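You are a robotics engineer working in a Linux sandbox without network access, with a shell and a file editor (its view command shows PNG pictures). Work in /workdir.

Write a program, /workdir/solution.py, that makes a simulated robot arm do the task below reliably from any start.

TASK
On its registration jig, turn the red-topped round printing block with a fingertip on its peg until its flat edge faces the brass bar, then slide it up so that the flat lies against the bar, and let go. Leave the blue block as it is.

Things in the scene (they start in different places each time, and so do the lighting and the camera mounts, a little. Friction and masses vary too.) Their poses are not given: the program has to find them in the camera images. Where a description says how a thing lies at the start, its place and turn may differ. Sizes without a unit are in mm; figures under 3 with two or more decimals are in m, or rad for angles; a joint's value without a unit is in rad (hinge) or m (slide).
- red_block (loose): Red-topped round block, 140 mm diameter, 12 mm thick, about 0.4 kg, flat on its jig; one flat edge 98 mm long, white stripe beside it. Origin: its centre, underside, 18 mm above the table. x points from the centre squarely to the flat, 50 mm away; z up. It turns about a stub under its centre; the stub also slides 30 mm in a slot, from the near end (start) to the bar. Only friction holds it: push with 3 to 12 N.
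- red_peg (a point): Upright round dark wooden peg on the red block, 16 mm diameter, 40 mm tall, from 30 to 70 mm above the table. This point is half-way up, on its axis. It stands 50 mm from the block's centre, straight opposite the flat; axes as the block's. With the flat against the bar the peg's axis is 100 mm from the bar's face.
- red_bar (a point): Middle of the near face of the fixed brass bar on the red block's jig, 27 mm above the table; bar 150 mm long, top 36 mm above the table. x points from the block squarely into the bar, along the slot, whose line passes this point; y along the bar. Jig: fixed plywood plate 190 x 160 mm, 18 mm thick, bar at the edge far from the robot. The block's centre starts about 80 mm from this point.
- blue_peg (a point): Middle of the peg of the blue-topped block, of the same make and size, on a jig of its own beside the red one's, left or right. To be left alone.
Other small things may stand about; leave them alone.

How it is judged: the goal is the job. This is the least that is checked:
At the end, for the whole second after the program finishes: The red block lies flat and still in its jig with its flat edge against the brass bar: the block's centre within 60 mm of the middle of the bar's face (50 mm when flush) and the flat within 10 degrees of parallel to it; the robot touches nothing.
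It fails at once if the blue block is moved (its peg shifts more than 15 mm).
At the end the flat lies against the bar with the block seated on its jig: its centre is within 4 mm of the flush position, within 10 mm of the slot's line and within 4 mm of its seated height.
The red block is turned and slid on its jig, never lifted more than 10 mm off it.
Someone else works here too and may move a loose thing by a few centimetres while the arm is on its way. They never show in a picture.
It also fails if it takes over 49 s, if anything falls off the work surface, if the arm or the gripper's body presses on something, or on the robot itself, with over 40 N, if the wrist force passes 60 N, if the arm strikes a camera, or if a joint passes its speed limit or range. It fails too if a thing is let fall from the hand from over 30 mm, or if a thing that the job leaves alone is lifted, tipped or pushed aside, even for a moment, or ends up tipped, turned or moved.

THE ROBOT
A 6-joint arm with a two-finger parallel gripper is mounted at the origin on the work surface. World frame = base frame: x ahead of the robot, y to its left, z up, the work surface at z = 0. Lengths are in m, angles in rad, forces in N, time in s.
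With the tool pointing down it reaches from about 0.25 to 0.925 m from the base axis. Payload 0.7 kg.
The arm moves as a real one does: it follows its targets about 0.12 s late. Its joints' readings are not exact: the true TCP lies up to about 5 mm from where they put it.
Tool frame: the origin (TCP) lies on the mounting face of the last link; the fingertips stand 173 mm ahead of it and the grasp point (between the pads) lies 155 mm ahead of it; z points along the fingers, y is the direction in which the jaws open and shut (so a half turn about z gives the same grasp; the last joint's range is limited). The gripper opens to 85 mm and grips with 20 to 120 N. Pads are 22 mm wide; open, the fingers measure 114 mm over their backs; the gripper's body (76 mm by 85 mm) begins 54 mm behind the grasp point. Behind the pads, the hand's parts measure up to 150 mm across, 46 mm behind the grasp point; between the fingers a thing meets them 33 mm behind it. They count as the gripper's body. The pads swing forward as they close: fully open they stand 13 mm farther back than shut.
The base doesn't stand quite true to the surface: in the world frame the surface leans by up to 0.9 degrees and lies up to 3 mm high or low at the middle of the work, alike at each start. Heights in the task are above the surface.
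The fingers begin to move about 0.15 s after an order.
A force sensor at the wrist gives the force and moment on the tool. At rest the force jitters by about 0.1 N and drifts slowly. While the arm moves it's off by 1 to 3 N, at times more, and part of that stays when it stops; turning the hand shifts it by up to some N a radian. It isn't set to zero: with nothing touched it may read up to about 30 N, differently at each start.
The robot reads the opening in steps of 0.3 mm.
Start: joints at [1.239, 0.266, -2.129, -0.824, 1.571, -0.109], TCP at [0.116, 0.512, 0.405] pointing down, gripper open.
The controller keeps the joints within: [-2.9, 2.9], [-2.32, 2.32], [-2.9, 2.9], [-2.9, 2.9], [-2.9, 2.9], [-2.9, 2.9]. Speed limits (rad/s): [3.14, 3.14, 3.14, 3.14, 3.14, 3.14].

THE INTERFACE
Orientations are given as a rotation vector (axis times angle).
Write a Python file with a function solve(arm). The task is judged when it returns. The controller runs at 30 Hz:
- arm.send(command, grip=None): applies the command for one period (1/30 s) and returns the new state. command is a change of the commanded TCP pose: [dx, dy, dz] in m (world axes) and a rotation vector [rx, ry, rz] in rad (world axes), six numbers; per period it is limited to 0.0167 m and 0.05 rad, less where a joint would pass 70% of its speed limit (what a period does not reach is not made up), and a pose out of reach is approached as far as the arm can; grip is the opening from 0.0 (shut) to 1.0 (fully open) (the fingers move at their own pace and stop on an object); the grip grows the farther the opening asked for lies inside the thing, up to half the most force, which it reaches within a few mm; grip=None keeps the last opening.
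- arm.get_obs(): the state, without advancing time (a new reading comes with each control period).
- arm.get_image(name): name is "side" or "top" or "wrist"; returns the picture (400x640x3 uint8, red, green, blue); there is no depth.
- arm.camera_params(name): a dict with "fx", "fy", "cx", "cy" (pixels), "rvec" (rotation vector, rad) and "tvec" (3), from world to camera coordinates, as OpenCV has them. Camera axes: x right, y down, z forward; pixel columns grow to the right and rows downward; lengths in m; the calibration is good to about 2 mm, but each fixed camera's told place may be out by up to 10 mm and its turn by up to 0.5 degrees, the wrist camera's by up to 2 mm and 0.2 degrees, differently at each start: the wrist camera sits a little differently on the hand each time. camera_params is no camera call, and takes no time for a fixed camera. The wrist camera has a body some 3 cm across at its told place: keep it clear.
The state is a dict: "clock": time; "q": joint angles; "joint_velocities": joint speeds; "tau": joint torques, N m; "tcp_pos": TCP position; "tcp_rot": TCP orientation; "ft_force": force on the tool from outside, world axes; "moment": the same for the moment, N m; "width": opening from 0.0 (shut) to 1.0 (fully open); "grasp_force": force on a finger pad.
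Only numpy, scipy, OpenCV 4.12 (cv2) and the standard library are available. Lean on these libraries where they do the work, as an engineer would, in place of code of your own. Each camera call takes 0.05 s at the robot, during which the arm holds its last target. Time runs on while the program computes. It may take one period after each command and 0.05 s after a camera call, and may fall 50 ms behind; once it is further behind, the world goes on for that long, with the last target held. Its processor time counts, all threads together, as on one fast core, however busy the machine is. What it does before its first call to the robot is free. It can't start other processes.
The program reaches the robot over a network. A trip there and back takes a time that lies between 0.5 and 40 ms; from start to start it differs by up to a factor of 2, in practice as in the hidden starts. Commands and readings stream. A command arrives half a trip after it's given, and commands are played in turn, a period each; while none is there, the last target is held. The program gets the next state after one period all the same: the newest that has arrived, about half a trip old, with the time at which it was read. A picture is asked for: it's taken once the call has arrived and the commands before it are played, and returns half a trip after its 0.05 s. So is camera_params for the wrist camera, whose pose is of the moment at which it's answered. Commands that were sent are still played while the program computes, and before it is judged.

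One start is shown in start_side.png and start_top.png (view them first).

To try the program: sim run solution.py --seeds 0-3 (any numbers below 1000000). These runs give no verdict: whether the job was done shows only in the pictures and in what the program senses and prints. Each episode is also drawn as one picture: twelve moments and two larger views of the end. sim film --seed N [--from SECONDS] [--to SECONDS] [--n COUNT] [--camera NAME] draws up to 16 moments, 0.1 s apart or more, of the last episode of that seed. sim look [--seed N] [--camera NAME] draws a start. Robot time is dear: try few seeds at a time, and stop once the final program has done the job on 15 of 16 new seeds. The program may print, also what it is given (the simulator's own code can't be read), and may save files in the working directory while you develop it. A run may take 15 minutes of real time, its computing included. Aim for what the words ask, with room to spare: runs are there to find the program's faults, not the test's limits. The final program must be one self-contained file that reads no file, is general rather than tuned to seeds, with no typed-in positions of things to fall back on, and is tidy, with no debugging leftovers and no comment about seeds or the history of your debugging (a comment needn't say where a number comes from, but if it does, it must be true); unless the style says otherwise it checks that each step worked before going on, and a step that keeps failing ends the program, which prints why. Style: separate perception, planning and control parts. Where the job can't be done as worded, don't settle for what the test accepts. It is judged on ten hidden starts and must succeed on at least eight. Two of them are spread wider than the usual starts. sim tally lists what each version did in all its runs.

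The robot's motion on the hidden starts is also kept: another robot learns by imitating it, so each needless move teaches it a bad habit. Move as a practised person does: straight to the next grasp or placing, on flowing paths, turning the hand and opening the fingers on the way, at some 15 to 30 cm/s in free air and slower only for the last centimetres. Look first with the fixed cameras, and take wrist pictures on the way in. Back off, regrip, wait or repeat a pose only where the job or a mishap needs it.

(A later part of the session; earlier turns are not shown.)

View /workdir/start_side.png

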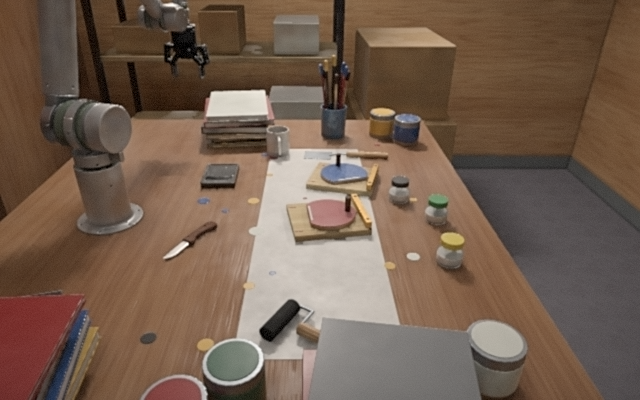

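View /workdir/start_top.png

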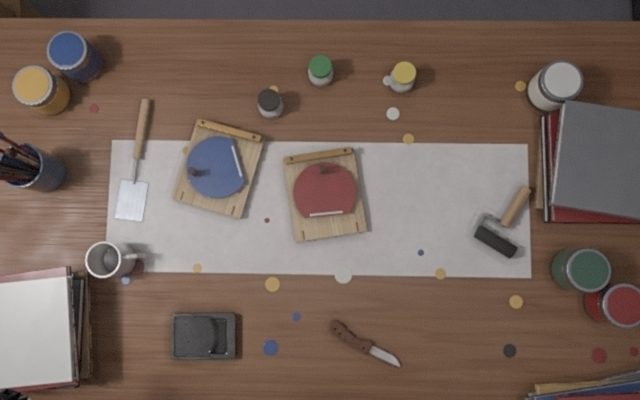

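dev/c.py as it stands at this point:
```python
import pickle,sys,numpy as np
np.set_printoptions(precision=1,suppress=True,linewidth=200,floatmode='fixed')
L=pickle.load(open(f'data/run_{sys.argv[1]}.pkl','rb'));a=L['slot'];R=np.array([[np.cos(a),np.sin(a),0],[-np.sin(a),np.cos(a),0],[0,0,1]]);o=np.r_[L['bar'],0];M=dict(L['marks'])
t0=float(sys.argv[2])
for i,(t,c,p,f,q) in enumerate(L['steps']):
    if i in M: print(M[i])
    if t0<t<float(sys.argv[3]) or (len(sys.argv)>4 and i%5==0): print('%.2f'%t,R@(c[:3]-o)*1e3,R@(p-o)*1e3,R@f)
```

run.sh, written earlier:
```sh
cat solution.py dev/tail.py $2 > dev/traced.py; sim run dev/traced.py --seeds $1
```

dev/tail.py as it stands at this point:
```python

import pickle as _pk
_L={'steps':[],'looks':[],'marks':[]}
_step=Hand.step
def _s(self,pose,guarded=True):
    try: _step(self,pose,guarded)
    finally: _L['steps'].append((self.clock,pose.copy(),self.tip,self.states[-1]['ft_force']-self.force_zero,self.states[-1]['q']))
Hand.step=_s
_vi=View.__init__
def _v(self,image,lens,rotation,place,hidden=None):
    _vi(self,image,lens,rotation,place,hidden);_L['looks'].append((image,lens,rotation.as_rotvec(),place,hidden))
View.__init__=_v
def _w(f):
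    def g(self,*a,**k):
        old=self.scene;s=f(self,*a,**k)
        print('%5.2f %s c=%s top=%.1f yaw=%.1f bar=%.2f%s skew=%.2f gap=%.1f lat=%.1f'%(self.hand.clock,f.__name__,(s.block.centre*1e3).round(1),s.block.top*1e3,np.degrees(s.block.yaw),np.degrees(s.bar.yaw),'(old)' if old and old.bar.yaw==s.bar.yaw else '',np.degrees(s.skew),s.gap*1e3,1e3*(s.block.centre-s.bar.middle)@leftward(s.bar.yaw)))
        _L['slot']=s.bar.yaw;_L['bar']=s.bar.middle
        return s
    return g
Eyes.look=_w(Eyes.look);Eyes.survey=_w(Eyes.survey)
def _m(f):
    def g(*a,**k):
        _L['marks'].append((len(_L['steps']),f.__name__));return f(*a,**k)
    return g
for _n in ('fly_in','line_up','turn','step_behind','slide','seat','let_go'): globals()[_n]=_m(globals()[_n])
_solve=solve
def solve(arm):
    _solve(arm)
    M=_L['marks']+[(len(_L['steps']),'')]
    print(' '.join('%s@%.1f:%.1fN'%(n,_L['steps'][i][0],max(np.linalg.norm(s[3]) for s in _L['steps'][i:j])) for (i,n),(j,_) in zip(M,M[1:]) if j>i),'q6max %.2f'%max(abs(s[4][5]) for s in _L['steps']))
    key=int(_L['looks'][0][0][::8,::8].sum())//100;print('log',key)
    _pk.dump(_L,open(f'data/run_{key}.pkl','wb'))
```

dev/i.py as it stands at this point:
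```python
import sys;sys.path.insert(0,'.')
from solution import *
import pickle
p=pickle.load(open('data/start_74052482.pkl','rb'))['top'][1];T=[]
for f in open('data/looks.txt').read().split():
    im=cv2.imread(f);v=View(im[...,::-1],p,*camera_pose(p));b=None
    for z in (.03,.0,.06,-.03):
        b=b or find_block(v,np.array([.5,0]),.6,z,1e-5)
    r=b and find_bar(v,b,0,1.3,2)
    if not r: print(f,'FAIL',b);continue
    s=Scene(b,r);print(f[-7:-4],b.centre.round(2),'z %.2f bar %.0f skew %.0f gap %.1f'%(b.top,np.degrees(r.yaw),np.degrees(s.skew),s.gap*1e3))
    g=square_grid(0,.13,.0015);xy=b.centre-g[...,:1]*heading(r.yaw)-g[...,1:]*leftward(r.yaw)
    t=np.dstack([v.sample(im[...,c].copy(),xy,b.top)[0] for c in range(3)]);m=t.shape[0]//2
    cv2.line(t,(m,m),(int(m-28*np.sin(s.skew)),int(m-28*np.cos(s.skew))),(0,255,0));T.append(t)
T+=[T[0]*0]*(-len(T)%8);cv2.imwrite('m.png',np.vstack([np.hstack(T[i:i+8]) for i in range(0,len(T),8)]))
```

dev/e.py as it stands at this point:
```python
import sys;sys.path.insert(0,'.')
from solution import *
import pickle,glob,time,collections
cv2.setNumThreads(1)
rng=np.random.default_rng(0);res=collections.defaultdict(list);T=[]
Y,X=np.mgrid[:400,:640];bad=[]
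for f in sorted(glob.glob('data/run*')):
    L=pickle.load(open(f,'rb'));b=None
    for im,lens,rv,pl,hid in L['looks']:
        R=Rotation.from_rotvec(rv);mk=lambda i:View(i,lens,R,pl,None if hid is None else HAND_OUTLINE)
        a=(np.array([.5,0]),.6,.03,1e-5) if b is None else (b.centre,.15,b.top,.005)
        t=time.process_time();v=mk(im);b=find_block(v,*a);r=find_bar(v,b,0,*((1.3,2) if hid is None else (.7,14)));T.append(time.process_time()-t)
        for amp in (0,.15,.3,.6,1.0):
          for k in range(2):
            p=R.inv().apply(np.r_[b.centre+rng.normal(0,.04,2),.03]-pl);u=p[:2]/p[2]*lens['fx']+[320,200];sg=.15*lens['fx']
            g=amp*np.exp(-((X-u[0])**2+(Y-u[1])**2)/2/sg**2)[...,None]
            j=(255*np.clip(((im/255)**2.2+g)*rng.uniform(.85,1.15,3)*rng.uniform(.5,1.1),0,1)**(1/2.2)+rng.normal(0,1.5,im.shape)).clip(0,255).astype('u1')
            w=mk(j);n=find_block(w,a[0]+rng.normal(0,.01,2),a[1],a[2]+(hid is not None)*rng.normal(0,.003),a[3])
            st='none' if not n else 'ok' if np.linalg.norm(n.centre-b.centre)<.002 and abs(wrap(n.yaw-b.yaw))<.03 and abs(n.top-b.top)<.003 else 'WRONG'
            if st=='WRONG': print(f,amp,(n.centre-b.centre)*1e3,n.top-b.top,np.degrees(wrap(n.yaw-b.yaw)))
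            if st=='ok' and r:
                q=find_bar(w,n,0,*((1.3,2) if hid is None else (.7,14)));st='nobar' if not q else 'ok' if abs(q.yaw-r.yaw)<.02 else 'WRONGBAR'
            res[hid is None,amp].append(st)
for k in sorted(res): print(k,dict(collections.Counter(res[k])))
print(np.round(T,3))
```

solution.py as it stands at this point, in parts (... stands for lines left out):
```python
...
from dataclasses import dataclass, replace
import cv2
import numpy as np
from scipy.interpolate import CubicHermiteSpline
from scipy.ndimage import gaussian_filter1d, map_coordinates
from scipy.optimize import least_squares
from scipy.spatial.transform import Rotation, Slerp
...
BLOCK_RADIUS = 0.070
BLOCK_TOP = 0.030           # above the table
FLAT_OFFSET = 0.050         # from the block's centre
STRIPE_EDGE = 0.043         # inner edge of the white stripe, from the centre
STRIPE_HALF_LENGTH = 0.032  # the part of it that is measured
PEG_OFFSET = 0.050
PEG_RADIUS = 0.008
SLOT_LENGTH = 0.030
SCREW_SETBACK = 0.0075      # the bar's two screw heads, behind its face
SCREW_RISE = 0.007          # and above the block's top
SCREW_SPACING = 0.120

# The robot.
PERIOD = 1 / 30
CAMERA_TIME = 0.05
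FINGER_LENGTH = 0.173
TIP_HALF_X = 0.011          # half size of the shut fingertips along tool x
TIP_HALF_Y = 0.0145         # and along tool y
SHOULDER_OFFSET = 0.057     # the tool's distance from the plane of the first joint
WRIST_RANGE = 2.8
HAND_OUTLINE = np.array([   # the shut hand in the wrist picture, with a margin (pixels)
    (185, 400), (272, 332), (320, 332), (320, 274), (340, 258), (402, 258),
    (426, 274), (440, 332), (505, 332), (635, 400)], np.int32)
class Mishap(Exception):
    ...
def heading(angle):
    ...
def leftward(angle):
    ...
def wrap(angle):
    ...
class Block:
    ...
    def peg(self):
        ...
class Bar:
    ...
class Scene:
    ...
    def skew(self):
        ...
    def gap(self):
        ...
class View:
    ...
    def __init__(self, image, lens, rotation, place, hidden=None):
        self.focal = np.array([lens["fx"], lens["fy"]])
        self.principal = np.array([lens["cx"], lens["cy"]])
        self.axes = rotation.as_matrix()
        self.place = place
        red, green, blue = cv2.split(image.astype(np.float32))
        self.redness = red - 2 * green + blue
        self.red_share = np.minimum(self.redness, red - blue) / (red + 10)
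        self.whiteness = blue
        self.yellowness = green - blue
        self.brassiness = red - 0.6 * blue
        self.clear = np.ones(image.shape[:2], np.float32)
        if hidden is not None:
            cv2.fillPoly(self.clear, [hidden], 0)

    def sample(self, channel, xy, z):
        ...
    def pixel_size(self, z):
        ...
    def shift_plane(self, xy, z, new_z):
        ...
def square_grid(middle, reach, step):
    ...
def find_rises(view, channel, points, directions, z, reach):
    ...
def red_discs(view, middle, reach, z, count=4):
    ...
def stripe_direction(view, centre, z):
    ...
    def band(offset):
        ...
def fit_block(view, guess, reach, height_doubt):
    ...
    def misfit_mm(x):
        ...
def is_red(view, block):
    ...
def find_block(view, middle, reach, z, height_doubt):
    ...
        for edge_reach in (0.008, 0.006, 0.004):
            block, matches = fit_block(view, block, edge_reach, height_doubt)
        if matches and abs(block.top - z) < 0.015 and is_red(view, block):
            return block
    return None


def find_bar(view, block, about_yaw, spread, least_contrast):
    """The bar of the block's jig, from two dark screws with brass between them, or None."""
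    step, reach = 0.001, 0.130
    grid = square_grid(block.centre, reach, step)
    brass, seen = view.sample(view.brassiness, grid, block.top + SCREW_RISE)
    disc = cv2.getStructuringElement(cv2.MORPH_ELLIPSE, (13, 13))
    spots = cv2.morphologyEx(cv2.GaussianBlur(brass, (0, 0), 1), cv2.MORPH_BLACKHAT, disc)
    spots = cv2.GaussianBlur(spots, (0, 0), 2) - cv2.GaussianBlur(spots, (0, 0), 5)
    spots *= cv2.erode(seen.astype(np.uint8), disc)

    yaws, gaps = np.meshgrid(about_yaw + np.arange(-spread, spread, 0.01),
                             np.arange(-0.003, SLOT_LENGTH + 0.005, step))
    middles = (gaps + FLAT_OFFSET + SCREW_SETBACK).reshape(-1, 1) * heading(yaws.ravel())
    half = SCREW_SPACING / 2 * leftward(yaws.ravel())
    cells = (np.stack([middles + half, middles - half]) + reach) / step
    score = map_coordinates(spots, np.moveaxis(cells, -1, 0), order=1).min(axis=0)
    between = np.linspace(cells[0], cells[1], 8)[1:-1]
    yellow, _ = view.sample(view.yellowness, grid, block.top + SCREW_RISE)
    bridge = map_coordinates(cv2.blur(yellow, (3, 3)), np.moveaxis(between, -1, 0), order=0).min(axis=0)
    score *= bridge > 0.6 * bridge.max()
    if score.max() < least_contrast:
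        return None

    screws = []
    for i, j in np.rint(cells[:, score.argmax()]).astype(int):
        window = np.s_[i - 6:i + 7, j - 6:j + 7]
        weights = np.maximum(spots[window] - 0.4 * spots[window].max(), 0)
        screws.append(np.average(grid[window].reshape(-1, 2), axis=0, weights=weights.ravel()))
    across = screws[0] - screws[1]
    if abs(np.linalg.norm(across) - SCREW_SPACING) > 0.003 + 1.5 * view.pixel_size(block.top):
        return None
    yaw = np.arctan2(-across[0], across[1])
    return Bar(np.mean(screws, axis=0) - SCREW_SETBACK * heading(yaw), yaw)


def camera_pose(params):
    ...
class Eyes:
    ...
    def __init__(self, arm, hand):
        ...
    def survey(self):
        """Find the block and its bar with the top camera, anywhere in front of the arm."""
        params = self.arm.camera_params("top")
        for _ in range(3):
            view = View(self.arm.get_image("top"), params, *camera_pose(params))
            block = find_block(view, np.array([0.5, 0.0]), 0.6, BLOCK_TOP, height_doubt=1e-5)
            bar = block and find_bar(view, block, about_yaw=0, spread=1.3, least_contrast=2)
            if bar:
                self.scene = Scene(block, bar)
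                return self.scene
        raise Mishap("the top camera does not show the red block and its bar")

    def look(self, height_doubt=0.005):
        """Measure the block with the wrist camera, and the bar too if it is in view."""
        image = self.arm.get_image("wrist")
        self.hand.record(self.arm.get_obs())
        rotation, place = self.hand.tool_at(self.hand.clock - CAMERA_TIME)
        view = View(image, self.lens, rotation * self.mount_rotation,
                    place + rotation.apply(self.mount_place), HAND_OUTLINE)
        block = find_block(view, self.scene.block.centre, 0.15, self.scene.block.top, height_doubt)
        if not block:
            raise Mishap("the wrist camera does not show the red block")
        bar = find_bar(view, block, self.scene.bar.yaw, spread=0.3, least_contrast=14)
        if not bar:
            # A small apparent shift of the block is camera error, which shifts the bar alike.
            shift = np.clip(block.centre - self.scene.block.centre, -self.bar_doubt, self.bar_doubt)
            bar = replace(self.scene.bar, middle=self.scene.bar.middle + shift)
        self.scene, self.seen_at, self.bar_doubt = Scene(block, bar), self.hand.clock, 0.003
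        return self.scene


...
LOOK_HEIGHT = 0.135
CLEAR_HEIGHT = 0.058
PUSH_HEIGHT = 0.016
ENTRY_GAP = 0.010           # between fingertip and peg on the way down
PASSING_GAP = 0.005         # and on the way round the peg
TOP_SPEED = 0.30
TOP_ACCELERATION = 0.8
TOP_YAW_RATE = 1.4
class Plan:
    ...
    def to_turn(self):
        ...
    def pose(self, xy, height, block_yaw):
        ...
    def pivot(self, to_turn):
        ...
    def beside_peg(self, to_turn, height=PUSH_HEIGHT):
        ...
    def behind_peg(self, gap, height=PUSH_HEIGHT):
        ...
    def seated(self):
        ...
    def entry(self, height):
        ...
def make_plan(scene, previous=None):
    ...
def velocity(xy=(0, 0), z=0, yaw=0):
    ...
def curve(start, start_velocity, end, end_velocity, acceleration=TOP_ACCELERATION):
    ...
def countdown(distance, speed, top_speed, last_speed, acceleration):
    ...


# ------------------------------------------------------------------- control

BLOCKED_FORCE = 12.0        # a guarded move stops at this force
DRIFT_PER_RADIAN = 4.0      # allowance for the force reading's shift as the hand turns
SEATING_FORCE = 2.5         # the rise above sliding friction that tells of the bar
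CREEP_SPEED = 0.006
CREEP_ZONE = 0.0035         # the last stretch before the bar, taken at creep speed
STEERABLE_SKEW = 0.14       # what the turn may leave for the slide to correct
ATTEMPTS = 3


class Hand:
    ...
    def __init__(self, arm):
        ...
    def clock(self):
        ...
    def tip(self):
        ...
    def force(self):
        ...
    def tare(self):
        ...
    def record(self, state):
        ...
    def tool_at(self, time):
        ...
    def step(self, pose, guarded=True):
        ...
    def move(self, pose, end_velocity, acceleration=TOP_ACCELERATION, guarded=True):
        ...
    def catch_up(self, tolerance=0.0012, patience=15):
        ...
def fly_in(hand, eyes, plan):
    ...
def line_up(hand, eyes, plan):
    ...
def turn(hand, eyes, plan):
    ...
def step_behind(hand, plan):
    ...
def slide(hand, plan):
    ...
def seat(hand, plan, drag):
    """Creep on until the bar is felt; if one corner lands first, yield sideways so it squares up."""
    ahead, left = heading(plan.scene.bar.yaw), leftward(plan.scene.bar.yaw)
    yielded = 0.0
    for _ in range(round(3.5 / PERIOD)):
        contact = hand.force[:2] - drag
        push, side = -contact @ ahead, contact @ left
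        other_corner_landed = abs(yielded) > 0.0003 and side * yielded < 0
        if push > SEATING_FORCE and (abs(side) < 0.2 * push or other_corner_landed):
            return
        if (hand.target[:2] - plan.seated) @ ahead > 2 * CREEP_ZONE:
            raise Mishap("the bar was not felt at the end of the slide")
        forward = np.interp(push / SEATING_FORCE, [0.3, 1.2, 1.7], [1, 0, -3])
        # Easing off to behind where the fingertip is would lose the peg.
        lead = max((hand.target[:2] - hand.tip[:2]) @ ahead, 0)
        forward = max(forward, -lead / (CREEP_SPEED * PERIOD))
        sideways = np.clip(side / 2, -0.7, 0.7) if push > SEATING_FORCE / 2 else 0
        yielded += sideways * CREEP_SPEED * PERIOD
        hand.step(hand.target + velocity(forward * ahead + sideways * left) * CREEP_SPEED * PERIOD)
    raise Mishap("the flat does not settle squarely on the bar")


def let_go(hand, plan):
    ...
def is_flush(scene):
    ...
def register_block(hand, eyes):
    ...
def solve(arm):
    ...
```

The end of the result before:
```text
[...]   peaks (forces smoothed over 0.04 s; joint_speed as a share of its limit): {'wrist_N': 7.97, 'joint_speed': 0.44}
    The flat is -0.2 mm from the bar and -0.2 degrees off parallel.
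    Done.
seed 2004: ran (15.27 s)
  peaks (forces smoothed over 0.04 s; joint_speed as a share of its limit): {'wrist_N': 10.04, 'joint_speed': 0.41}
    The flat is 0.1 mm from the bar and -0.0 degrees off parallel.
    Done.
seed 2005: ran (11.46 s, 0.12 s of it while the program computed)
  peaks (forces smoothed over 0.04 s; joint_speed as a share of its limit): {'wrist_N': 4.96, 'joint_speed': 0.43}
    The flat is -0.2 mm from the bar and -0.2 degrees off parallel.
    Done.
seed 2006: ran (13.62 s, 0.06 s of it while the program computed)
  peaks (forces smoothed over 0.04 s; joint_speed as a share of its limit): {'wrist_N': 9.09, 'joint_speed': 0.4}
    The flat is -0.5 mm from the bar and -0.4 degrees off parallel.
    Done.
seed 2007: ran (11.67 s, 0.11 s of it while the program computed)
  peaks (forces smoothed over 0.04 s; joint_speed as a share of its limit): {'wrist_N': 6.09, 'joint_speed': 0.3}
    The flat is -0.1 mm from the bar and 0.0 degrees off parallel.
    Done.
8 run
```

```bash
cd /workdir; sim run solution.py --seeds 2008-2015 | grep -v 'printed:\|drawn'; python3 -c "
import cv2,glob,numpy as np
T=[cv2.resize(cv2.imread(glob.glob(f'pics/film_*_{s}.png')[0])[675:],(660,248),interpolation=cv2.INTER_AREA) for s in range(2000,2016)]
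T+=[T[0]*0]*2
cv2.imwrite('m.png',np.vstack([np.hstack(T[i:i+3]) for i in range(0,18,3)]))"; sim tally; ls pics/film_*_2004.png
```

View /workdir/m.png

```text
seed 2008: ran (20.4 s)
  peaks (forces smoothed over 0.04 s; joint_speed as a share of its limit): {'wrist_N': 23.74, 'joint_speed': 0.41}
    Mishap: the flat does not settle squarely on the bar.
    The flat is 0.3 mm from the bar and 19.0 degrees off parallel.
    Mishap: the fingertip is blocked.
    The flat is 0.5 mm from the bar and 15.2 degrees off parallel.
    Mishap: the fingertip is blocked.
    The flat is 0.5 mm from the bar and 11.2 degrees off parallel.
    Stopped: the flat is not against the bar after 3 attempts.
seed 2009: ran (10.88 s)
  peaks (forces smoothed over 0.04 s; joint_speed as a share of its limit): {'wrist_N': 6.67, 'joint_speed': 0.41}
    The flat is -0.8 mm from the bar and -0.4 degrees off parallel.
    Done.
seed 2010: ran (16.18 s, 0.06 s of it while the program computed)
  peaks (forces smoothed over 0.04 s; joint_speed as a share of its limit): {'wrist_N': 7.16, 'joint_speed': 0.45}
    The flat is 1.7 mm from the bar and 0.1 degrees off parallel.
    The flat is 0.5 mm from the bar and 0.1 degrees off parallel.
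    Done.
seed 2011: ran (12.1 s)
  peaks (forces smoothed over 0.04 s; joint_speed as a share of its limit): {'wrist_N': 7.99, 'joint_speed': 0.32}
    The flat is -0.0 mm from the bar and 0.0 degrees off parallel.
    Done.
seed 2012: ran (13.64 s)
  peaks (forces smoothed over 0.04 s; joint_speed as a share of its limit): {'wrist_N': 7.7, 'joint_speed': 0.41}
    The flat is -0.4 mm from the bar and -0.2 degrees off parallel.
    Done.
seed 2013: ran (11.92 s, 0.05 s of it while the program computed)
  peaks (forces smoothed over 0.04 s; joint_speed as a share of its limit): {'wrist_N': 5.32, 'joint_speed': 0.45}
    The flat is -0.6 mm from the bar and -0.0 degrees off parallel.
    Done.
seed 2014: ran (12.57 s)
  peaks (forces smoothed over 0.04 s; joint_speed as a share of its limit): {'wrist_N': 12.34, 'joint_speed': 0.44}
    Mishap: the fingertip is blocked.
    The flat is -0.2 mm from the bar and 0.0 degrees off parallel.
    Done.
seed 2015: ran (13.92 s)
  peaks (forces smoothed over 0.04 s; joint_speed as a share of its limit): {'wrist_N': 8.85, 'joint_speed': 0.4}
    The flat is 0.0 mm from the bar and -0.1 degrees off parallel.
    Done.
8 run
version 1, dev/dump.py: 2 runs, on seeds 0-1; peak wrist force 0 N, highest fall 0 mm, largest shift of a thing to be left alone 0 mm
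version 2, dev/hover.py: 2 runs, on seeds 0-1; peak wrist force 1 N, highest fall 0 mm, largest shift of a thing to be left alone 0 mm
version 3, dev/traced.py: 2 runs, on seeds 0-1; peak wrist force 13 N, highest fall 0 mm, largest shift of a thing to be left alone 0 mm
version 4, dev/traced.py: 5 runs, on seeds 2-6; peak wrist force 10 N, highest fall 0 mm, largest shift of a thing to be left alone 0 mm
version 5, dev/traced.py: 3 runs, on seeds 6-8; peak wrist force 11 N, highest fall 0 mm, largest shift of a thing to be left alone 0 mm
version 6, dev/traced.py: 1 runs, on seeds 1; peak wrist force 7 N, highest fall 0 mm, largest shift of a thing to be left alone 0 mm
version 7, dev/traced.py: 1 runs, on seeds 518; peak wrist force 6 N, highest fall 0 mm, largest shift of a thing to be left alone 0 mm
version 8, dev/traced.py: 1 runs, on seeds 4; peak wrist force 10 N, highest fall 0 mm, largest shift of a thing to be left alone 0 mm
version 9, dev/traced.py: 1 runs, on seeds 503; peak wrist force 12 N, highest fall 0 mm, largest shift of a thing to be left alone 0 mm
version 10, solution.py: 6 runs, on seeds 1000-1005; peak wrist force 13 N, highest fall 0 mm, largest shift of a thing to be left alone 0 mm
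version 11, dev/traced.py: 2 runs, on seeds 1002-1003; peak wrist force 12 N, highest fall 0 mm, largest shift of a thing to be left alone 0 mm
version 12, solution.py as it stands: 16 runs, on seeds 2000-2015; peak wrist force 24 N, highest fall 0 mm, largest shift of a thing to be left alone 0 mm
pics/film_34_2004.png
```

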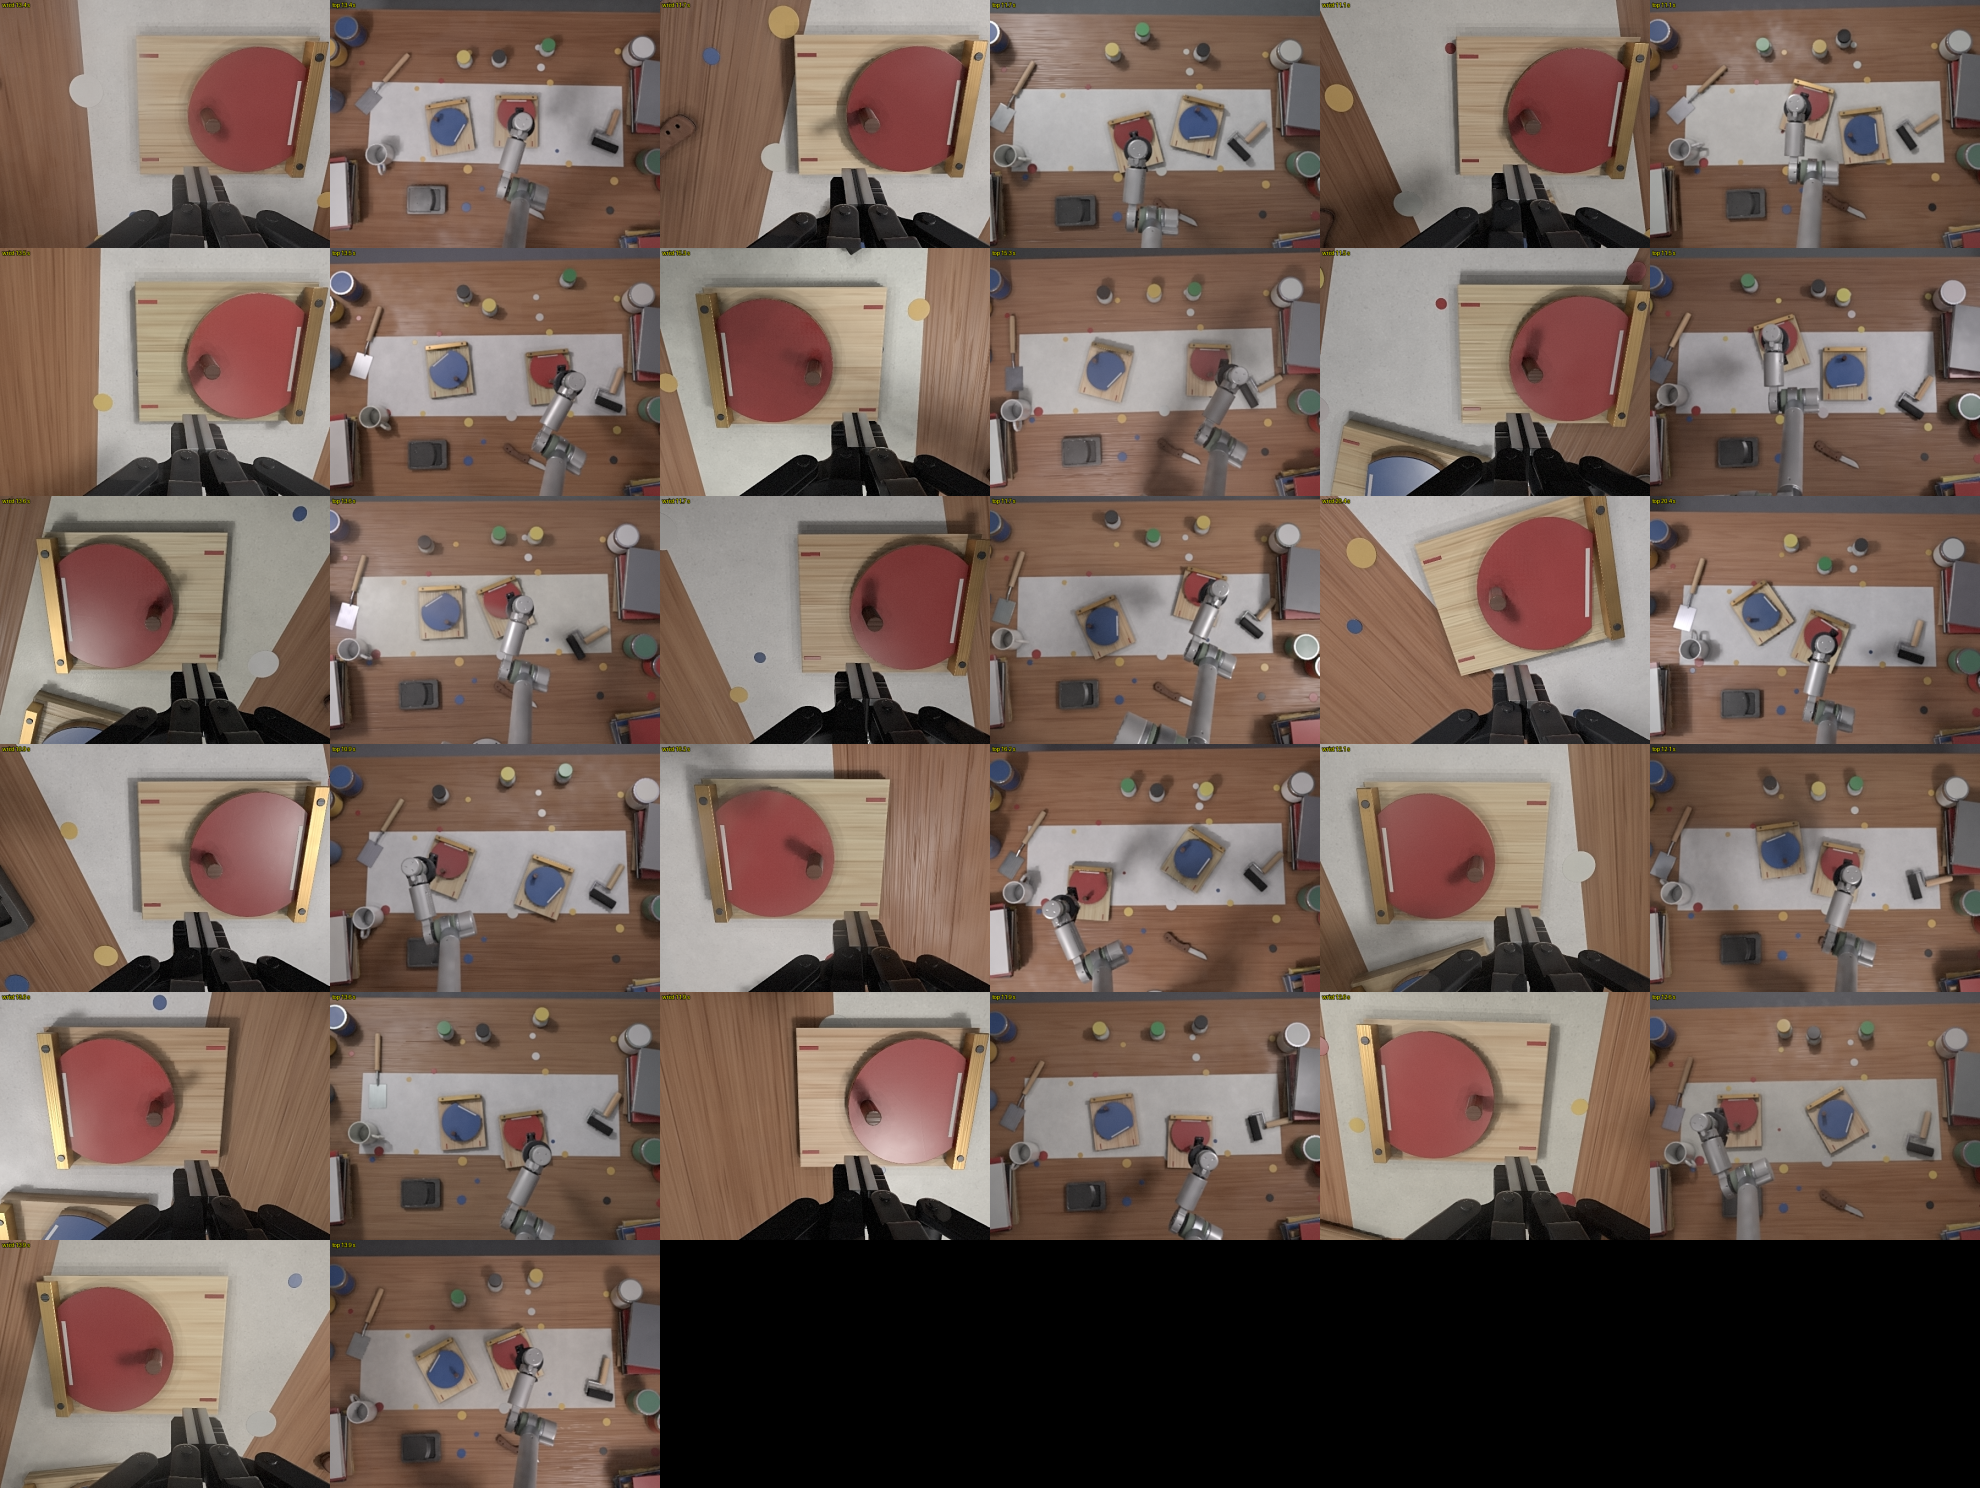

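```bash
cd /workdir; cat > dev/f_one.py <<'E'

ATTEMPTS=1
E
sh dev/run.sh 2008 dev/f_one.py; sh dev/run.sh 2010 dev/f_one.py; sh dev/run.sh 2014 dev/f_one.py
```

```text
seed 2008: ran (14.67 s)
  peaks (forces smoothed over 0.04 s; joint_speed as a share of its limit): {'wrist_N': 7.35, 'joint_speed': 0.41}
  printed:
     0.00 survey c=[470.4 -51. ] top=30.0 yaw=-167.9 bar=-42.93 skew=-124.93 gap=23.3 lat=1.3
     3.47 look c=[471.9 -45.4] top=31.6 yaw=-167.7 bar=-42.93(old) skew=-124.78 gap=23.3 lat=1.3
     4.03 look c=[472.1 -44.4] top=32.1 yaw=-167.8 bar=-42.93(old) skew=-124.87 gap=23.3 lat=1.3
     6.97 look c=[472.2 -45.8] top=32.4 yaw=-44.5 bar=-42.93(old) skew=-1.56 gap=23.3 lat=1.3
    Mishap: the flat does not settle squarely on the bar.
    13.37 look c=[498.9 -57. ] top=33.3 yaw=-24.0 bar=-42.93(old) skew=18.97 gap=0.3 lat=11.4
    The flat is 0.3 mm from the bar and 19.0 degrees off parallel.
    Stopped: the flat is not against the bar after 1 attempts.
    fly_in@0.1:3.7N line_up@3.5:3.9N turn@4.1:2.9N step_behind@7.0:2.6N slide@7.9:4.2N seat@8.8:7.1N let_go@12.3:2.8N q6max 1.33
    log 12980
seed 2008 drawn, picture: /workdir/pics/film_43_2008.png
1 run
seed 2010: ran (12.27 s)
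  peaks (forces smoothed over 0.04 s; joint_speed as a share of its limit): {'wrist_N': 6.91, 'joint_speed': 0.45}
  printed:
     0.00 survey c=[415.7 249.2] top=30.0 yaw=156.9 bar=-4.62 skew=161.47 gap=29.5 lat=-0.6
     2.15 look c=[429.2 241.1] top=30.5 yaw=157.1 bar=-3.92 skew=161.02 gap=29.0 lat=0.1
     2.75 look c=[428.2 241.9] top=29.0 yaw=157.1 bar=-3.92(old) skew=161.03 gap=29.0 lat=0.1
     6.31 look c=[425.1 243.8] top=29.2 yaw=0.0 bar=-3.92(old) skew=3.92 gap=29.1 lat=0.1
    10.97 look c=[455.6 240.5] top=30.7 yaw=-3.9 bar=-3.92(old) skew=0.05 gap=1.7 lat=1.6
    The flat is 1.7 mm from the bar and 0.1 degrees off parallel.
    Stopped: the flat is not against the bar after 1 attempts.
    fly_in@0.1:2.0N line_up@2.2:1.0N turn@2.8:3.7N step_behind@6.3:2.9N slide@7.3:1.7N seat@8.3:6.1N let_go@9.9:7.1N q6max 2.12
    log 12531
seed 2010 drawn, picture: /workdir/pics/film_44_2010.png
1 run
seed 2014: ran (12.57 s)
  peaks (forces smoothed over 0.04 s; joint_speed as a share of its limit): {'wrist_N': 12.34, 'joint_speed': 0.44}
  printed:
     0.00 survey c=[534.1 247.1] top=30.0 yaw=164.3 bar=1.72 skew=162.62 gap=26.6 lat=-0.2
     2.63 look c=[537.9 257.7] top=27.9 yaw=164.3 bar=2.89 skew=161.46 gap=29.3 lat=1.6
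     3.23 look c=[536.9 258.7] top=28.9 yaw=164.2 bar=2.89(old) skew=161.33 gap=29.3 lat=1.6
     6.48 look c=[531.2 258.4] top=28.8 yaw=5.3 bar=2.89(old) skew=2.42 gap=32.1 lat=1.8
    Mishap: the fingertip is blocked.
    11.28 look c=[561.9 258.1] top=28.0 yaw=1.8 bar=1.78 skew=0.03 gap=-0.2 lat=0.5
    The flat is -0.2 mm from the bar and 0.0 degrees off parallel.
    Done.
    fly_in@0.1:2.6N line_up@2.7:1.8N turn@3.3:3.7N step_behind@6.5:2.6N slide@7.5:2.8N seat@8.6:12.0N let_go@10.2:12.6N q6max 1.92
    log 11709
seed 2014 drawn, picture: /workdir/pics/film_45_2014.png
1 run
```

```bash
cd /workdir; cat > dev/j.py <<'E'
s=open('solution.py').read()
exec(s.replace("    score *= bridge >","    global DBG;DBG=(spots,yellow,grid);k=score.argmax();print('raw best %.1f yaw %.1f bridge %.1f max %.1f at %.1f'%(score[k],np.degrees(yaws.ravel()[k]),bridge[k],bridge.max(),np.degrees(yaws.ravel()[bridge.argmax()])),'gated',(score*(bridge>.6*bridge.max())).max())\n    score *= bridge >"))
import pickle
rows=[]
for key,k in ((12980,0),(12980,2),(12531,4)):
    im,lens,rv,pl,hid=pickle.load(open(f'data/run_{key}.pkl','rb'))['looks'][k]
    v=View(im,lens,Rotation.from_rotvec(rv),pl,hid);b=find_block(v,np.array([.45,.1]),.3,.03,.005 if k else 1e-5);find_bar(v,b,0,1.3,2)
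    sp,ye,g=DBG;col=np.dstack([v.sample(im[...,c].copy(),g,b.top+.007)[0] for c in (2,1,0)])
    f=lambda a:np.dstack([np.clip(a/a.max()*255,0,255).astype('u1')]*3)
    rows.append(np.hstack([col,f(sp),f(ye)]))
cv2.imwrite('m.png',cv2.resize(np.vstack(rows),None,fx=1.7,fy=1.7))
E
python3 dev/j.py; python3 dev/c.py 11709 9.4 10.4 | grep '^[0-9]'
```

View /workdir/m.png

```text
raw best 4.4 yaw -43.5 bridge 21.0 max 30.4 at -21.2 gated 4.4432893
raw best 23.1 yaw -22.3 bridge 34.8 max 37.8 at -16.0 gated 23.090553
raw best 13.8 yaw -4.6 bridge 25.4 max 27.1 at -5.2 gated 13.841404
9.42 [-119.4    2.8   44.8] [-120.2    2.9   45.3] [-3.2  0.4  3.3]
9.45 [-119.3    2.9   44.8] [-120.1    3.0   45.3] [-3.8  1.0  3.5]
9.48 [-119.3    3.0   44.8] [-120.0    3.0   45.3] [-4.4  1.2  3.9]
9.52 [-119.3    3.1   44.8] [-119.8    3.1   45.3] [-5.1  1.6  4.1]
9.55 [-119.6    3.3   44.8] [-119.7    3.1   45.3] [-5.4  1.7  4.5]
9.58 [-119.7    3.4   44.8] [-119.7    3.1   45.3] [-5.7  2.0  4.5]
9.62 [-119.7    3.5   44.8] [-119.6    3.1   45.3] [-5.7  1.9  4.6]
9.65 [-119.7    3.7   44.8] [-119.6    3.2   45.3] [-5.7  1.9  4.5]
9.68 [-119.7    3.8   44.8] [-119.6    3.1   45.3] [-5.6  1.9  4.5]
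9.72 [-119.7    4.0   44.8] [-119.6    3.1   45.3] [-5.8  1.8  4.6]
9.75 [-119.8    4.1   44.8] [-119.6    3.2   45.3] [-5.7  1.9  4.7]
9.78 [-119.8    4.2   44.8] [-119.6    3.2   45.3] [-5.7  2.0  4.6]
9.82 [-119.8    4.4   44.8] [-119.6    3.2   45.3] [-5.7  1.9  4.5]
9.85 [-119.8    4.5   44.8] [-119.6    3.2   45.3] [-5.6  2.0  4.7]
9.88 [-119.8    4.7   44.8] [-119.6    3.2   45.3] [-6.1  1.8  5.1]
9.92 [-119.8    4.8   44.8] [-119.5    3.2   45.3] [-6.9  1.9  5.1]
9.95 [-119.8    4.9   44.8] [-119.5    3.2   45.3] [-7.2  1.9  5.7]
9.98 [-119.8    5.1   44.8] [-119.5    3.2   45.3] [-7.5  2.1  6.0]
10.02 [-119.8    5.2   44.8] [-119.4    3.2   45.3] [-7.7  1.8  6.2]
10.05 [-119.8    5.4   44.8] [-119.4    3.2   45.3] [-8.1  1.8  6.6]
10.08 [-119.8    5.5   44.8] [-119.4    3.3   45.3] [-8.4  1.9  6.7]
10.12 [-119.8    5.6   44.8] [-119.4    3.3   45.3] [-9.0  1.8  7.0]
10.15 [-119.8    5.8   44.8] [-119.4    3.3   45.3] [-9.2  1.8  7.5]
10.18 [-121.3    5.8   45.0] [-119.3    3.3   45.3] [-9.5  1.8  7.9]
10.22 [-123.0    5.7   45.5] [-119.3    3.3   45.3] [-9.5  1.9  7.9]
10.25 [-124.6    5.7   46.2] [-119.3    3.3   45.3] [-9.6  2.0  7.9]
10.28 [-125.9    5.7   47.4] [-119.3    3.3   45.3] [-9.3  2.0  7.8]
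10.32 [-126.8    5.7   48.8] [-119.5    3.3   45.2] [-2.5  1.1  3.5]
10.35 [-127.6    5.6   50.7] [-120.0    3.2   44.9] [ 0.2  0.0 -0.1]
10.38 [-128.2    5.6   53.2] [-121.0    3.0   44.9] [-0.4  0.1 -0.6]
```

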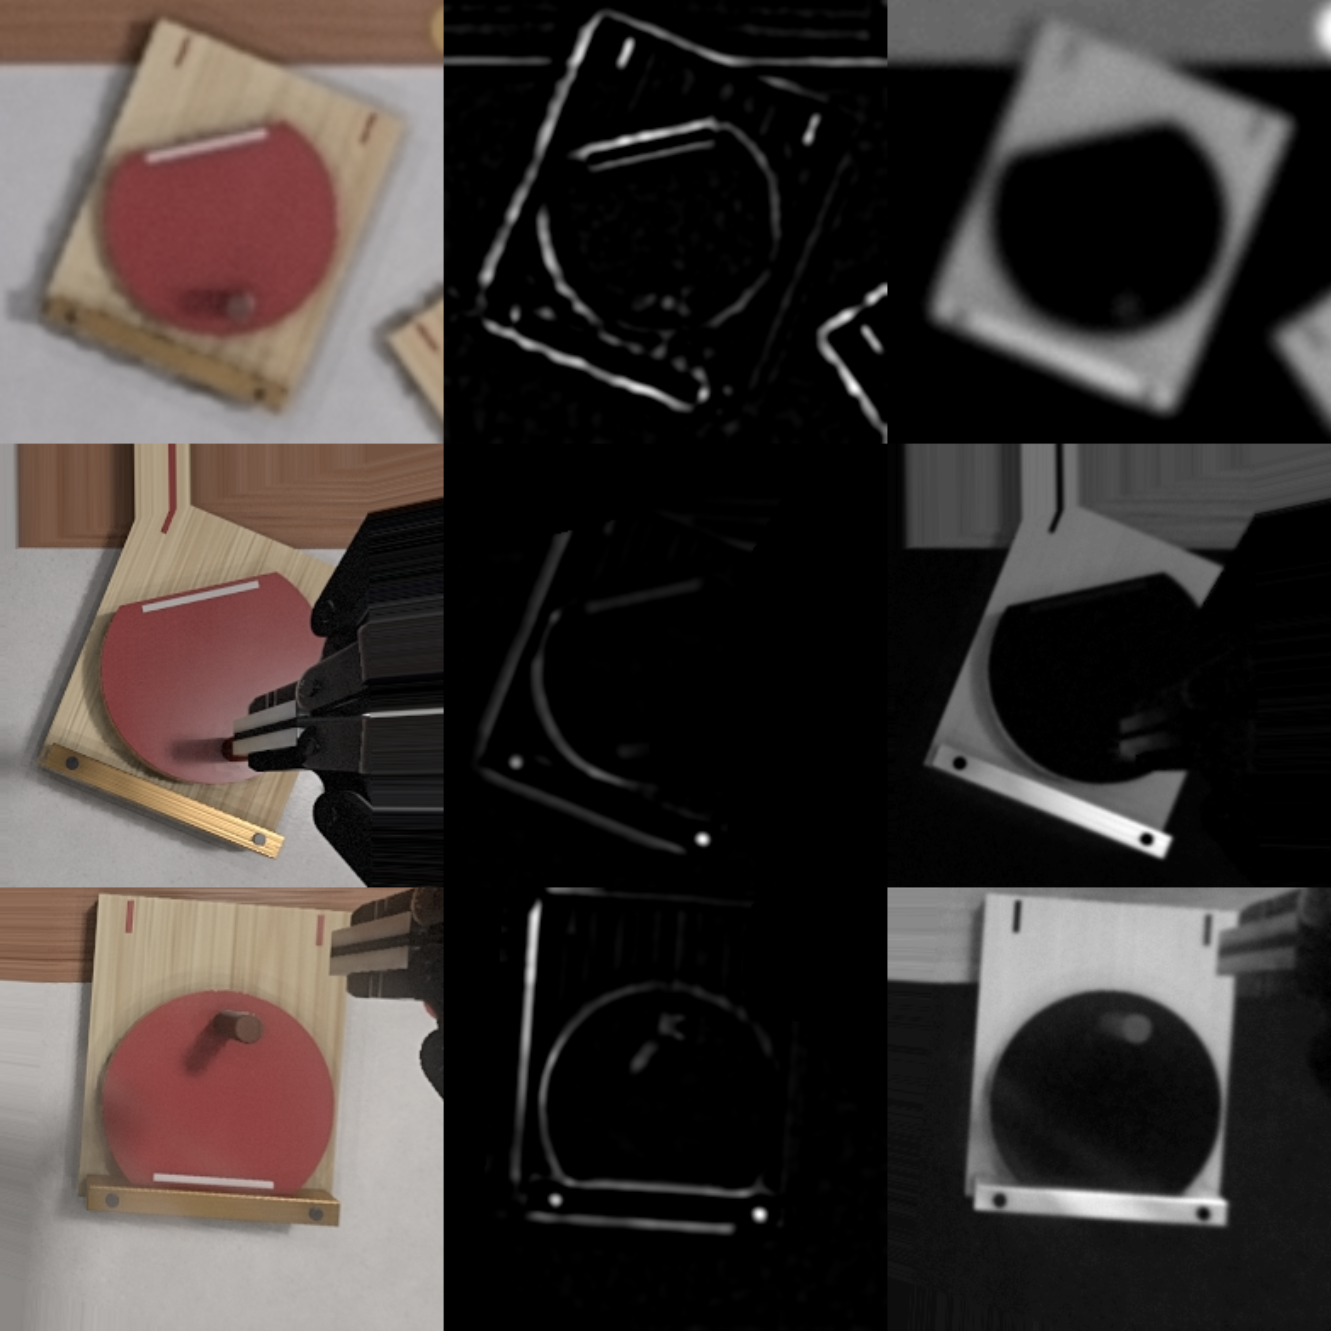

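```bash
cd /workdir; cp solution.py dev/v12.py; python3 - <<'E'
s=open('solution.py').read()
def rep(a,b):
    global s
    assert s.count(a)==1,a
    s=s.replace(a,b)
def between(a,b,new):
    global s
    i=s.index(a);j=s.index(b,i);s=s[:i]+new+s[j:]
rep("SLOT_LENGTH = 0.030\n","SLOT_LENGTH = 0.030\nPLATE_HALF_SIZE = np.array([0.095, 0.080])  # about the slot's near end\nPLATE_TOP = 0.018\n")
rep('''        self.yellowness = green - blue
        self.brassiness = red - 0.6 * blue
''','''        self.yellow_share = (green - blue) / (green + 10)
''')
between("def find_bar","    yaws, gaps =",'''def bar_from_plate(view, block):
    """The bar by the outline of the plywood plate round a block at its start, or None."""
    margin, full_contrast = 0.004, 0.1
    normals = np.repeat(heading(np.arange(4) * np.pi / 2), 20, axis=0)
    outline = (normals + np.tile(np.linspace(-0.9, 0.9, 20), 4)[:, None] * normals[:, ::-1]) * PLATE_HALF_SIZE
    yaws = np.radians(np.arange(-90, 90, 0.25))

    def yellow(points):
        xy = block.centre + points[:, :1] * heading(yaws)[:, None] + points[:, 1:] * leftward(yaws)[:, None]
        return view.sample(view.yellow_share, xy, PLATE_TOP)[0]

    contrast = yellow(outline - margin * normals) - yellow(outline + margin * normals)
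    score = gaussian_filter1d(np.tanh(contrast / full_contrast).mean(axis=1), 4)
    if score.max() < 0.3:
        return None
    yaw = yaws[score.argmax()]
    return Bar(block.centre + (SLOT_LENGTH + FLAT_OFFSET) * heading(yaw), yaw)


def bar_from_screws(view, block, about_yaw):
    """The bar by the two grey screws in its brass, which show from close by, or None."""
    step, reach, spread, least_contrast = 0.001, 0.130, 0.7, 0.05
    grid = square_grid(block.centre, reach, step)
    brass, seen = view.sample(view.yellow_share, grid, block.top + SCREW_RISE)
    disc = cv2.getStructuringElement(cv2.MORPH_ELLIPSE, (13, 13))
    spots = cv2.morphologyEx(cv2.GaussianBlur(brass, (0, 0), 1), cv2.MORPH_BLACKHAT, disc)
    spots = cv2.GaussianBlur(spots, (0, 0), 2) - cv2.GaussianBlur(spots, (0, 0), 5)
    spots *= cv2.erode(seen.astype(np.uint8), disc)

''')
between("    between = np.linspace","    if score.max() < least_contrast","")
rep("find_bar(view, block, about_yaw=0, spread=1.3, least_contrast=2)","bar_from_plate(view, block)")
rep("find_bar(view, block, self.scene.bar.yaw, spread=0.3, least_contrast=14)","bar_from_screws(view, block, self.scene.bar.yaw)")
rep("CREEP_SPEED = ","FIRM_FORCE = 9.5            # seating ends here, square or not\nCREEP_SPEED = ")
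rep('''        if (hand.target[:2] - plan.seated) @ ahead >''','''        if np.linalg.norm(hand.force) > FIRM_FORCE:
            return
        if (hand.target[:2] - plan.seated) @ ahead >''')
open('solution.py','w').write(s)
E
cat > dev/k.py <<'E'
import sys;sys.path.insert(0,'dev');import v12,pickle,glob
s=open('solution.py').read()
exec(s.replace("    if score.max() <","    global SC;SC='%.3f/%.3f'%(score.max(),score[np.abs(yaws.ravel()-yaws.ravel()[score.argmax()])>.2].max())\n    if score.max() <"))
dg=lambda r:'%.1f'%np.degrees(r.yaw) if r else '--'
for f in sorted(glob.glob('data/run*')):
    b=None
    for im,lens,rv,pl,hid in pickle.load(open(f,'rb'))['looks']:
        v=View(im,lens,Rotation.from_rotvec(rv),pl,hid)
        if b is None: b=find_block(v,np.array([.5,0]),.6,.03,1e-5);r=r0=bar_from_plate(v,b)
        else: b=find_block(v,b.centre,.15,b.top,.005);r=bar_from_screws(v,b,r0.yaw)
        print(SC,dg(r),end=' | ')
    print('gap %.1f'%(Scene(b,r).gap*1e3) if r else '')
p=pickle.load(open('data/start_74052482.pkl','rb'))['top'][1]
for f in open('data/looks.txt').read().split():
    im=cv2.imread(f)[...,::-1];v=View(im,p,*camera_pose(p));b=find_block(v,np.array([.5,0]),.6,.03,1e-5);r=bar_from_plate(v,b)
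    print(SC,'%.1f'%np.degrees(r.yaw-v12.find_bar(v12.View(im,p,*camera_pose(p)),b,0,1.3,2).yaw),end=' | ')
E
python3 dev/k.py
```

```text
0.772/0.371 5.8 | 0.078/0.001 6.6 | 0.000/0.000 -- | 0.000/0.000 -- | 0.000/0.000 -- | 0.093/0.000 6.8 | gap -0.2
0.427/0.183 -5.0 | 0.108/0.001 -5.4 | 0.138/0.000 -5.5 | 0.000/0.000 -- | 0.121/0.001 -5.3 | gap -0.0
0.414/0.299 6.8 | 0.003/0.002 -- | 0.123/0.002 5.9 | 0.000/0.000 -- | 0.100/0.004 6.4 | gap -0.2
0.788/0.405 15.5 | 0.133/0.001 15.5 | 0.001/0.001 -- | 0.135/0.001 15.1 | 0.000/0.000 -- | 0.104/0.002 15.8 | 0.002/0.001 -- | 0.000/0.000 -- | 0.114/0.000 15.8 | gap -0.3
0.517/0.309 -10.8 | 0.003/0.002 -- | 0.129/0.001 -9.7 | 0.000/0.000 -- | 0.096/0.003 -9.4 | gap -0.2
0.526/0.254 1.8 | 0.047/0.003 -- | 0.000/0.000 -- | 0.000/0.000 -- | 0.095/0.001 1.8 | gap -0.1
0.652/0.370 -17.5 | 0.111/0.005 -17.9 | 0.127/0.001 -18.0 | 0.000/0.000 -- | 0.109/0.000 -17.6 | gap -0.2
0.652/0.350 12.5 | 0.097/0.001 13.4 | 0.000/0.000 -- | 0.000/0.000 -- | 0.105/0.001 13.7 | gap -0.2
0.429/0.280 -10.2 | 0.092/0.001 -13.1 | 0.130/0.001 -12.7 | 0.000/0.000 -- | 0.096/0.001 -12.5 | gap -0.2
0.725/0.351 11.0 | 0.085/0.000 12.0 | 0.000/0.000 -- | 0.001/0.000 -- | 0.108/0.001 12.1 | gap -0.0
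0.677/0.345 -20.0 | 0.088/0.001 -20.2 | 0.070/0.000 -19.3 | 0.002/0.000 -- | 0.096/0.002 -20.2 | gap 0.0
0.442/0.358 5.0 | 0.000/0.000 -- | 0.000/0.000 -- | 0.002/0.000 -- | 0.095/0.006 2.4 | 0.005/0.004 -- | 0.101/0.003 2.4 | gap -0.1
0.403/0.371 -9.0 | 0.073/0.001 -4.0 | 0.000/0.000 -- | 0.002/0.000 -- | 0.065/0.000 -3.8 | gap 0.0
0.658/0.333 10.0 | 0.095/0.003 9.9 | 0.001/0.000 -- | 0.000/0.000 -- | 0.089/0.001 10.0 | gap -0.1
0.240/0.210 -- | 
Traceback (most recent call last):
  File "/workdir/dev/k.py", line 10, in <module>
    else: b=find_block(v,b.centre,.15,b.top,.005);r=bar_from_screws(v,b,r0.yaw)
                                                                        ^^^^^^
AttributeError: 'NoneType' object has no attribute 'yaw'
```

```bash
cd /workdir; python3 - <<'E'
s=open('solution.py').read()
def rep(a,b):
    global s
    assert s.count(a)==1,a
    s=s.replace(a,b)
rep("        self.yellow_share = (green - blue) / (green + 10)\n","        self.yellowness = green - blue\n        self.yellow_share = self.yellowness / (green + 10)\n")
rep("view.sample(view.yellow_share, xy, PLATE_TOP)","view.sample(view.yellowness, xy, PLATE_TOP)")
rep("0.004, 0.1\n","0.004, 12\n")
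rep("0.7, 0.05","0.7, 0.025")
rep("score.max() < 0.3:","score.max() < 0.25:")
open('solution.py','w').write(s)
E
python3 dev/k.py
python3 - <<'E'
import re
s=open('/workdir/dev/e.py').read()
s=re.sub(r"find_bar\((\w),(\w),0,\*\(\(1.3,2\) if hid is None else \(.7,14\)\)\)",r"(bar_from_plate(\1,\2) if hid is None else bar_from_screws(\1,\2,0))",s).replace("(0,.15,.3,.6,1.0)","(0,.15,.3)").replace("print(np.round(T,3))","print(np.median(T))")
open('/workdir/dev/e.py','w').write(s)
E
echo; OPENBLAS_NUM_THREADS=1 python3 dev/e.py
```

```text
0.798/0.376 5.8 | 0.078/0.001 6.6 | 0.000/0.000 -- | 0.000/0.000 -- | 0.000/0.000 -- | 0.093/0.000 6.8 | gap -0.2
0.473/0.155 -5.5 | 0.108/0.001 -5.4 | 0.138/0.000 -5.5 | 0.000/0.000 -- | 0.121/0.001 -5.3 | gap -0.0
0.691/0.303 5.5 | 0.004/0.002 -- | 0.124/0.002 5.9 | 0.000/0.000 -- | 0.099/0.004 6.4 | gap -0.2
0.839/0.399 15.5 | 0.133/0.001 15.5 | 0.001/0.001 -- | 0.135/0.001 15.1 | 0.000/0.000 -- | 0.104/0.002 15.8 | 0.002/0.001 -- | 0.000/0.000 -- | 0.114/0.000 15.8 | gap -0.3
0.718/0.293 -10.2 | 0.003/0.002 -- | 0.129/0.001 -9.7 | 0.000/0.000 -- | 0.095/0.003 -9.4 | gap -0.2
0.649/0.257 1.5 | 0.058/0.003 2.9 | 0.000/0.000 -- | 0.000/0.000 -- | 0.095/0.001 1.8 | gap -0.1
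0.786/0.369 -18.0 | 0.111/0.005 -17.9 | 0.127/0.001 -18.0 | 0.000/0.000 -- | 0.109/0.000 -17.6 | gap -0.2
0.741/0.316 13.0 | 0.096/0.001 13.4 | 0.000/0.000 -- | 0.000/0.000 -- | 0.105/0.001 13.7 | gap -0.2
0.694/0.263 -13.2 | 0.096/0.001 -13.1 | 0.128/0.001 -12.7 | 0.000/0.000 -- | 0.096/0.001 -12.5 | gap -0.2
0.834/0.387 11.5 | 0.085/0.000 12.0 | 0.000/0.000 -- | 0.001/0.000 -- | 0.108/0.001 12.1 | gap -0.0
0.833/0.364 -20.8 | 0.087/0.001 -20.2 | 0.075/0.000 -19.3 | 0.002/0.000 -- | 0.095/0.002 -20.2 | gap 0.0
0.740/0.318 2.2 | 0.000/0.000 -- | 0.000/0.000 -- | 0.002/0.000 -- | 0.095/0.006 2.4 | 0.005/0.004 -- | 0.101/0.003 2.4 | gap -0.1
0.680/0.336 -4.5 | 0.074/0.001 -4.0 | 0.000/0.000 -- | 0.001/0.000 -- | 0.066/0.000 -3.8 | gap 0.0
0.777/0.337 9.8 | 0.092/0.003 9.9 | 0.001/0.000 -- | 0.000/0.000 -- | 0.089/0.001 10.0 | gap -0.1
0.603/0.227 -22.0 | 0.097/0.002 -21.1 | 0.123/0.001 -21.3 | 0.000/0.000 -- | 0.100/0.000 -21.2 | gap -0.1
0.798/0.392 -22.5 | 0.107/0.001 -22.1 | 0.117/0.001 -22.1 | 0.000/0.000 -- | 0.127/0.000 -21.7 | gap 1.6
0.703/0.276 -0.0 | 0.789/0.331 0.2 | 0.795/0.347 -0.2 | 0.827/0.389 0.1 | 0.617/0.331 -0.3 | 0.694/0.271 0.4 | 0.743/0.313 0.4 | 0.673/0.245 -0.6 | 0.707/0.283 -0.4 | 0.836/0.374 -0.4 | 0.783/0.366 0.3 | 0.822/0.393 -0.7 | 0.747/0.357 -0.1 | 0.609/0.252 0.3 | 0.813/0.355 -0.4 | 0.807/0.358 -0.5 | 0.817/0.362 -0.1 | 0.773/0.332 0.1 | 0.599/0.236 -0.4 | 0.683/0.252 0.2 | 0.608/0.238 -0.2 | 0.784/0.361 0.4 | 0.761/0.303 0.2 | 0.694/0.279 0.1 | 0.815/0.393 1.2 | 0.761/0.343 0.5 | 0.717/0.319 0.2 | 0.737/0.361 -0.1 | 0.686/0.280 0.3 | 0.734/0.315 0.4 | 0.806/0.359 0.4 | 0.742/0.329 -0.4 | 0.690/0.275 0.2 | 0.655/0.269 0.1 | 0.727/0.295 -0.1 | 0.666/0.302 -0.1 | 0.733/0.298 -0.1 | 0.649/0.256 0.3 | 0.696/0.256 -0.3 | 0.717/0.292 -1.1 | 
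data/run_11067.pkl 0.3 [-0.82301425  2.20615482] 5.009517502659044e-07 -0.3245820531853181
data/run_11566.pkl 0.3 [-2.10425213  0.59919969] 6.274609115619612e-07 0.10304148569918031
data/run_11983.pkl 0.3 [-0.60156067  1.97817015] 5.184462612724261e-07 -0.08756894324623336
data/run_11983.pkl 0.3 [-0.79750686  2.57525012] 3.9609679169244627e-07 0.05927124211500693
data/run_12674.pkl 0.15 [1.05806659 1.80709911] 2.3402609890949e-07 -0.019328668864988734
data/run_12674.pkl 0.3 [1.15951054 1.89526339] 3.711801089927025e-07 -0.020962489604192176
data/run_12980.pkl 0.3 [-0.3201883   2.22749045] 5.538279701268467e-07 0.09931290025152034
(False, 0) {'ok': 142}
(False, 0.15) {'ok': 141, 'none': 1}
(False, 0.3) {'ok': 141, 'none': 1}
(True, 0) {'ok': 30, 'WRONGBAR': 2}
(True, 0.15) {'ok': 29, 'WRONGBAR': 2, 'WRONG': 1}
(True, 0.3) {'ok': 20, 'WRONG': 6, 'none': 6}
0.03789044899999894
```

```bash
cd /workdir; sed -i "s/^            res\[hid is None,amp\]/            if st=='WRONGBAR': print('bar error deg',np.degrees(q.yaw-r.yaw))\n&/" dev/e.py; OPENBLAS_NUM_THREADS=1 python3 dev/e.py | grep 'bar error'; for s in 2008 2010 2014; do sim run solution.py --seeds $s | grep -v 'printed:\|drawn\|1 run'; done
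```

```text
bar error deg 1.2499999999999993
bar error deg 1.7500000000000009
bar error deg 1.9999999999999996
bar error deg -4.75
seed 2008: ran (13.47 s)
  peaks (forces smoothed over 0.04 s; joint_speed as a share of its limit): {'wrist_N': 10.06, 'joint_speed': 0.42}
    The flat is -0.2 mm from the bar and -0.2 degrees off parallel.
    Done.
seed 2010: ran (12.3 s)
  peaks (forces smoothed over 0.04 s; joint_speed as a share of its limit): {'wrist_N': 6.81, 'joint_speed': 0.45}
    The flat is 0.0 mm from the bar and -0.0 degrees off parallel.
    Done.
seed 2014: ran (12.47 s)
  peaks (forces smoothed over 0.04 s; joint_speed as a share of its limit): {'wrist_N': 10.26, 'joint_speed': 0.44}
    The flat is -0.0 mm from the bar and -0.0 degrees off parallel.
    Done.
```

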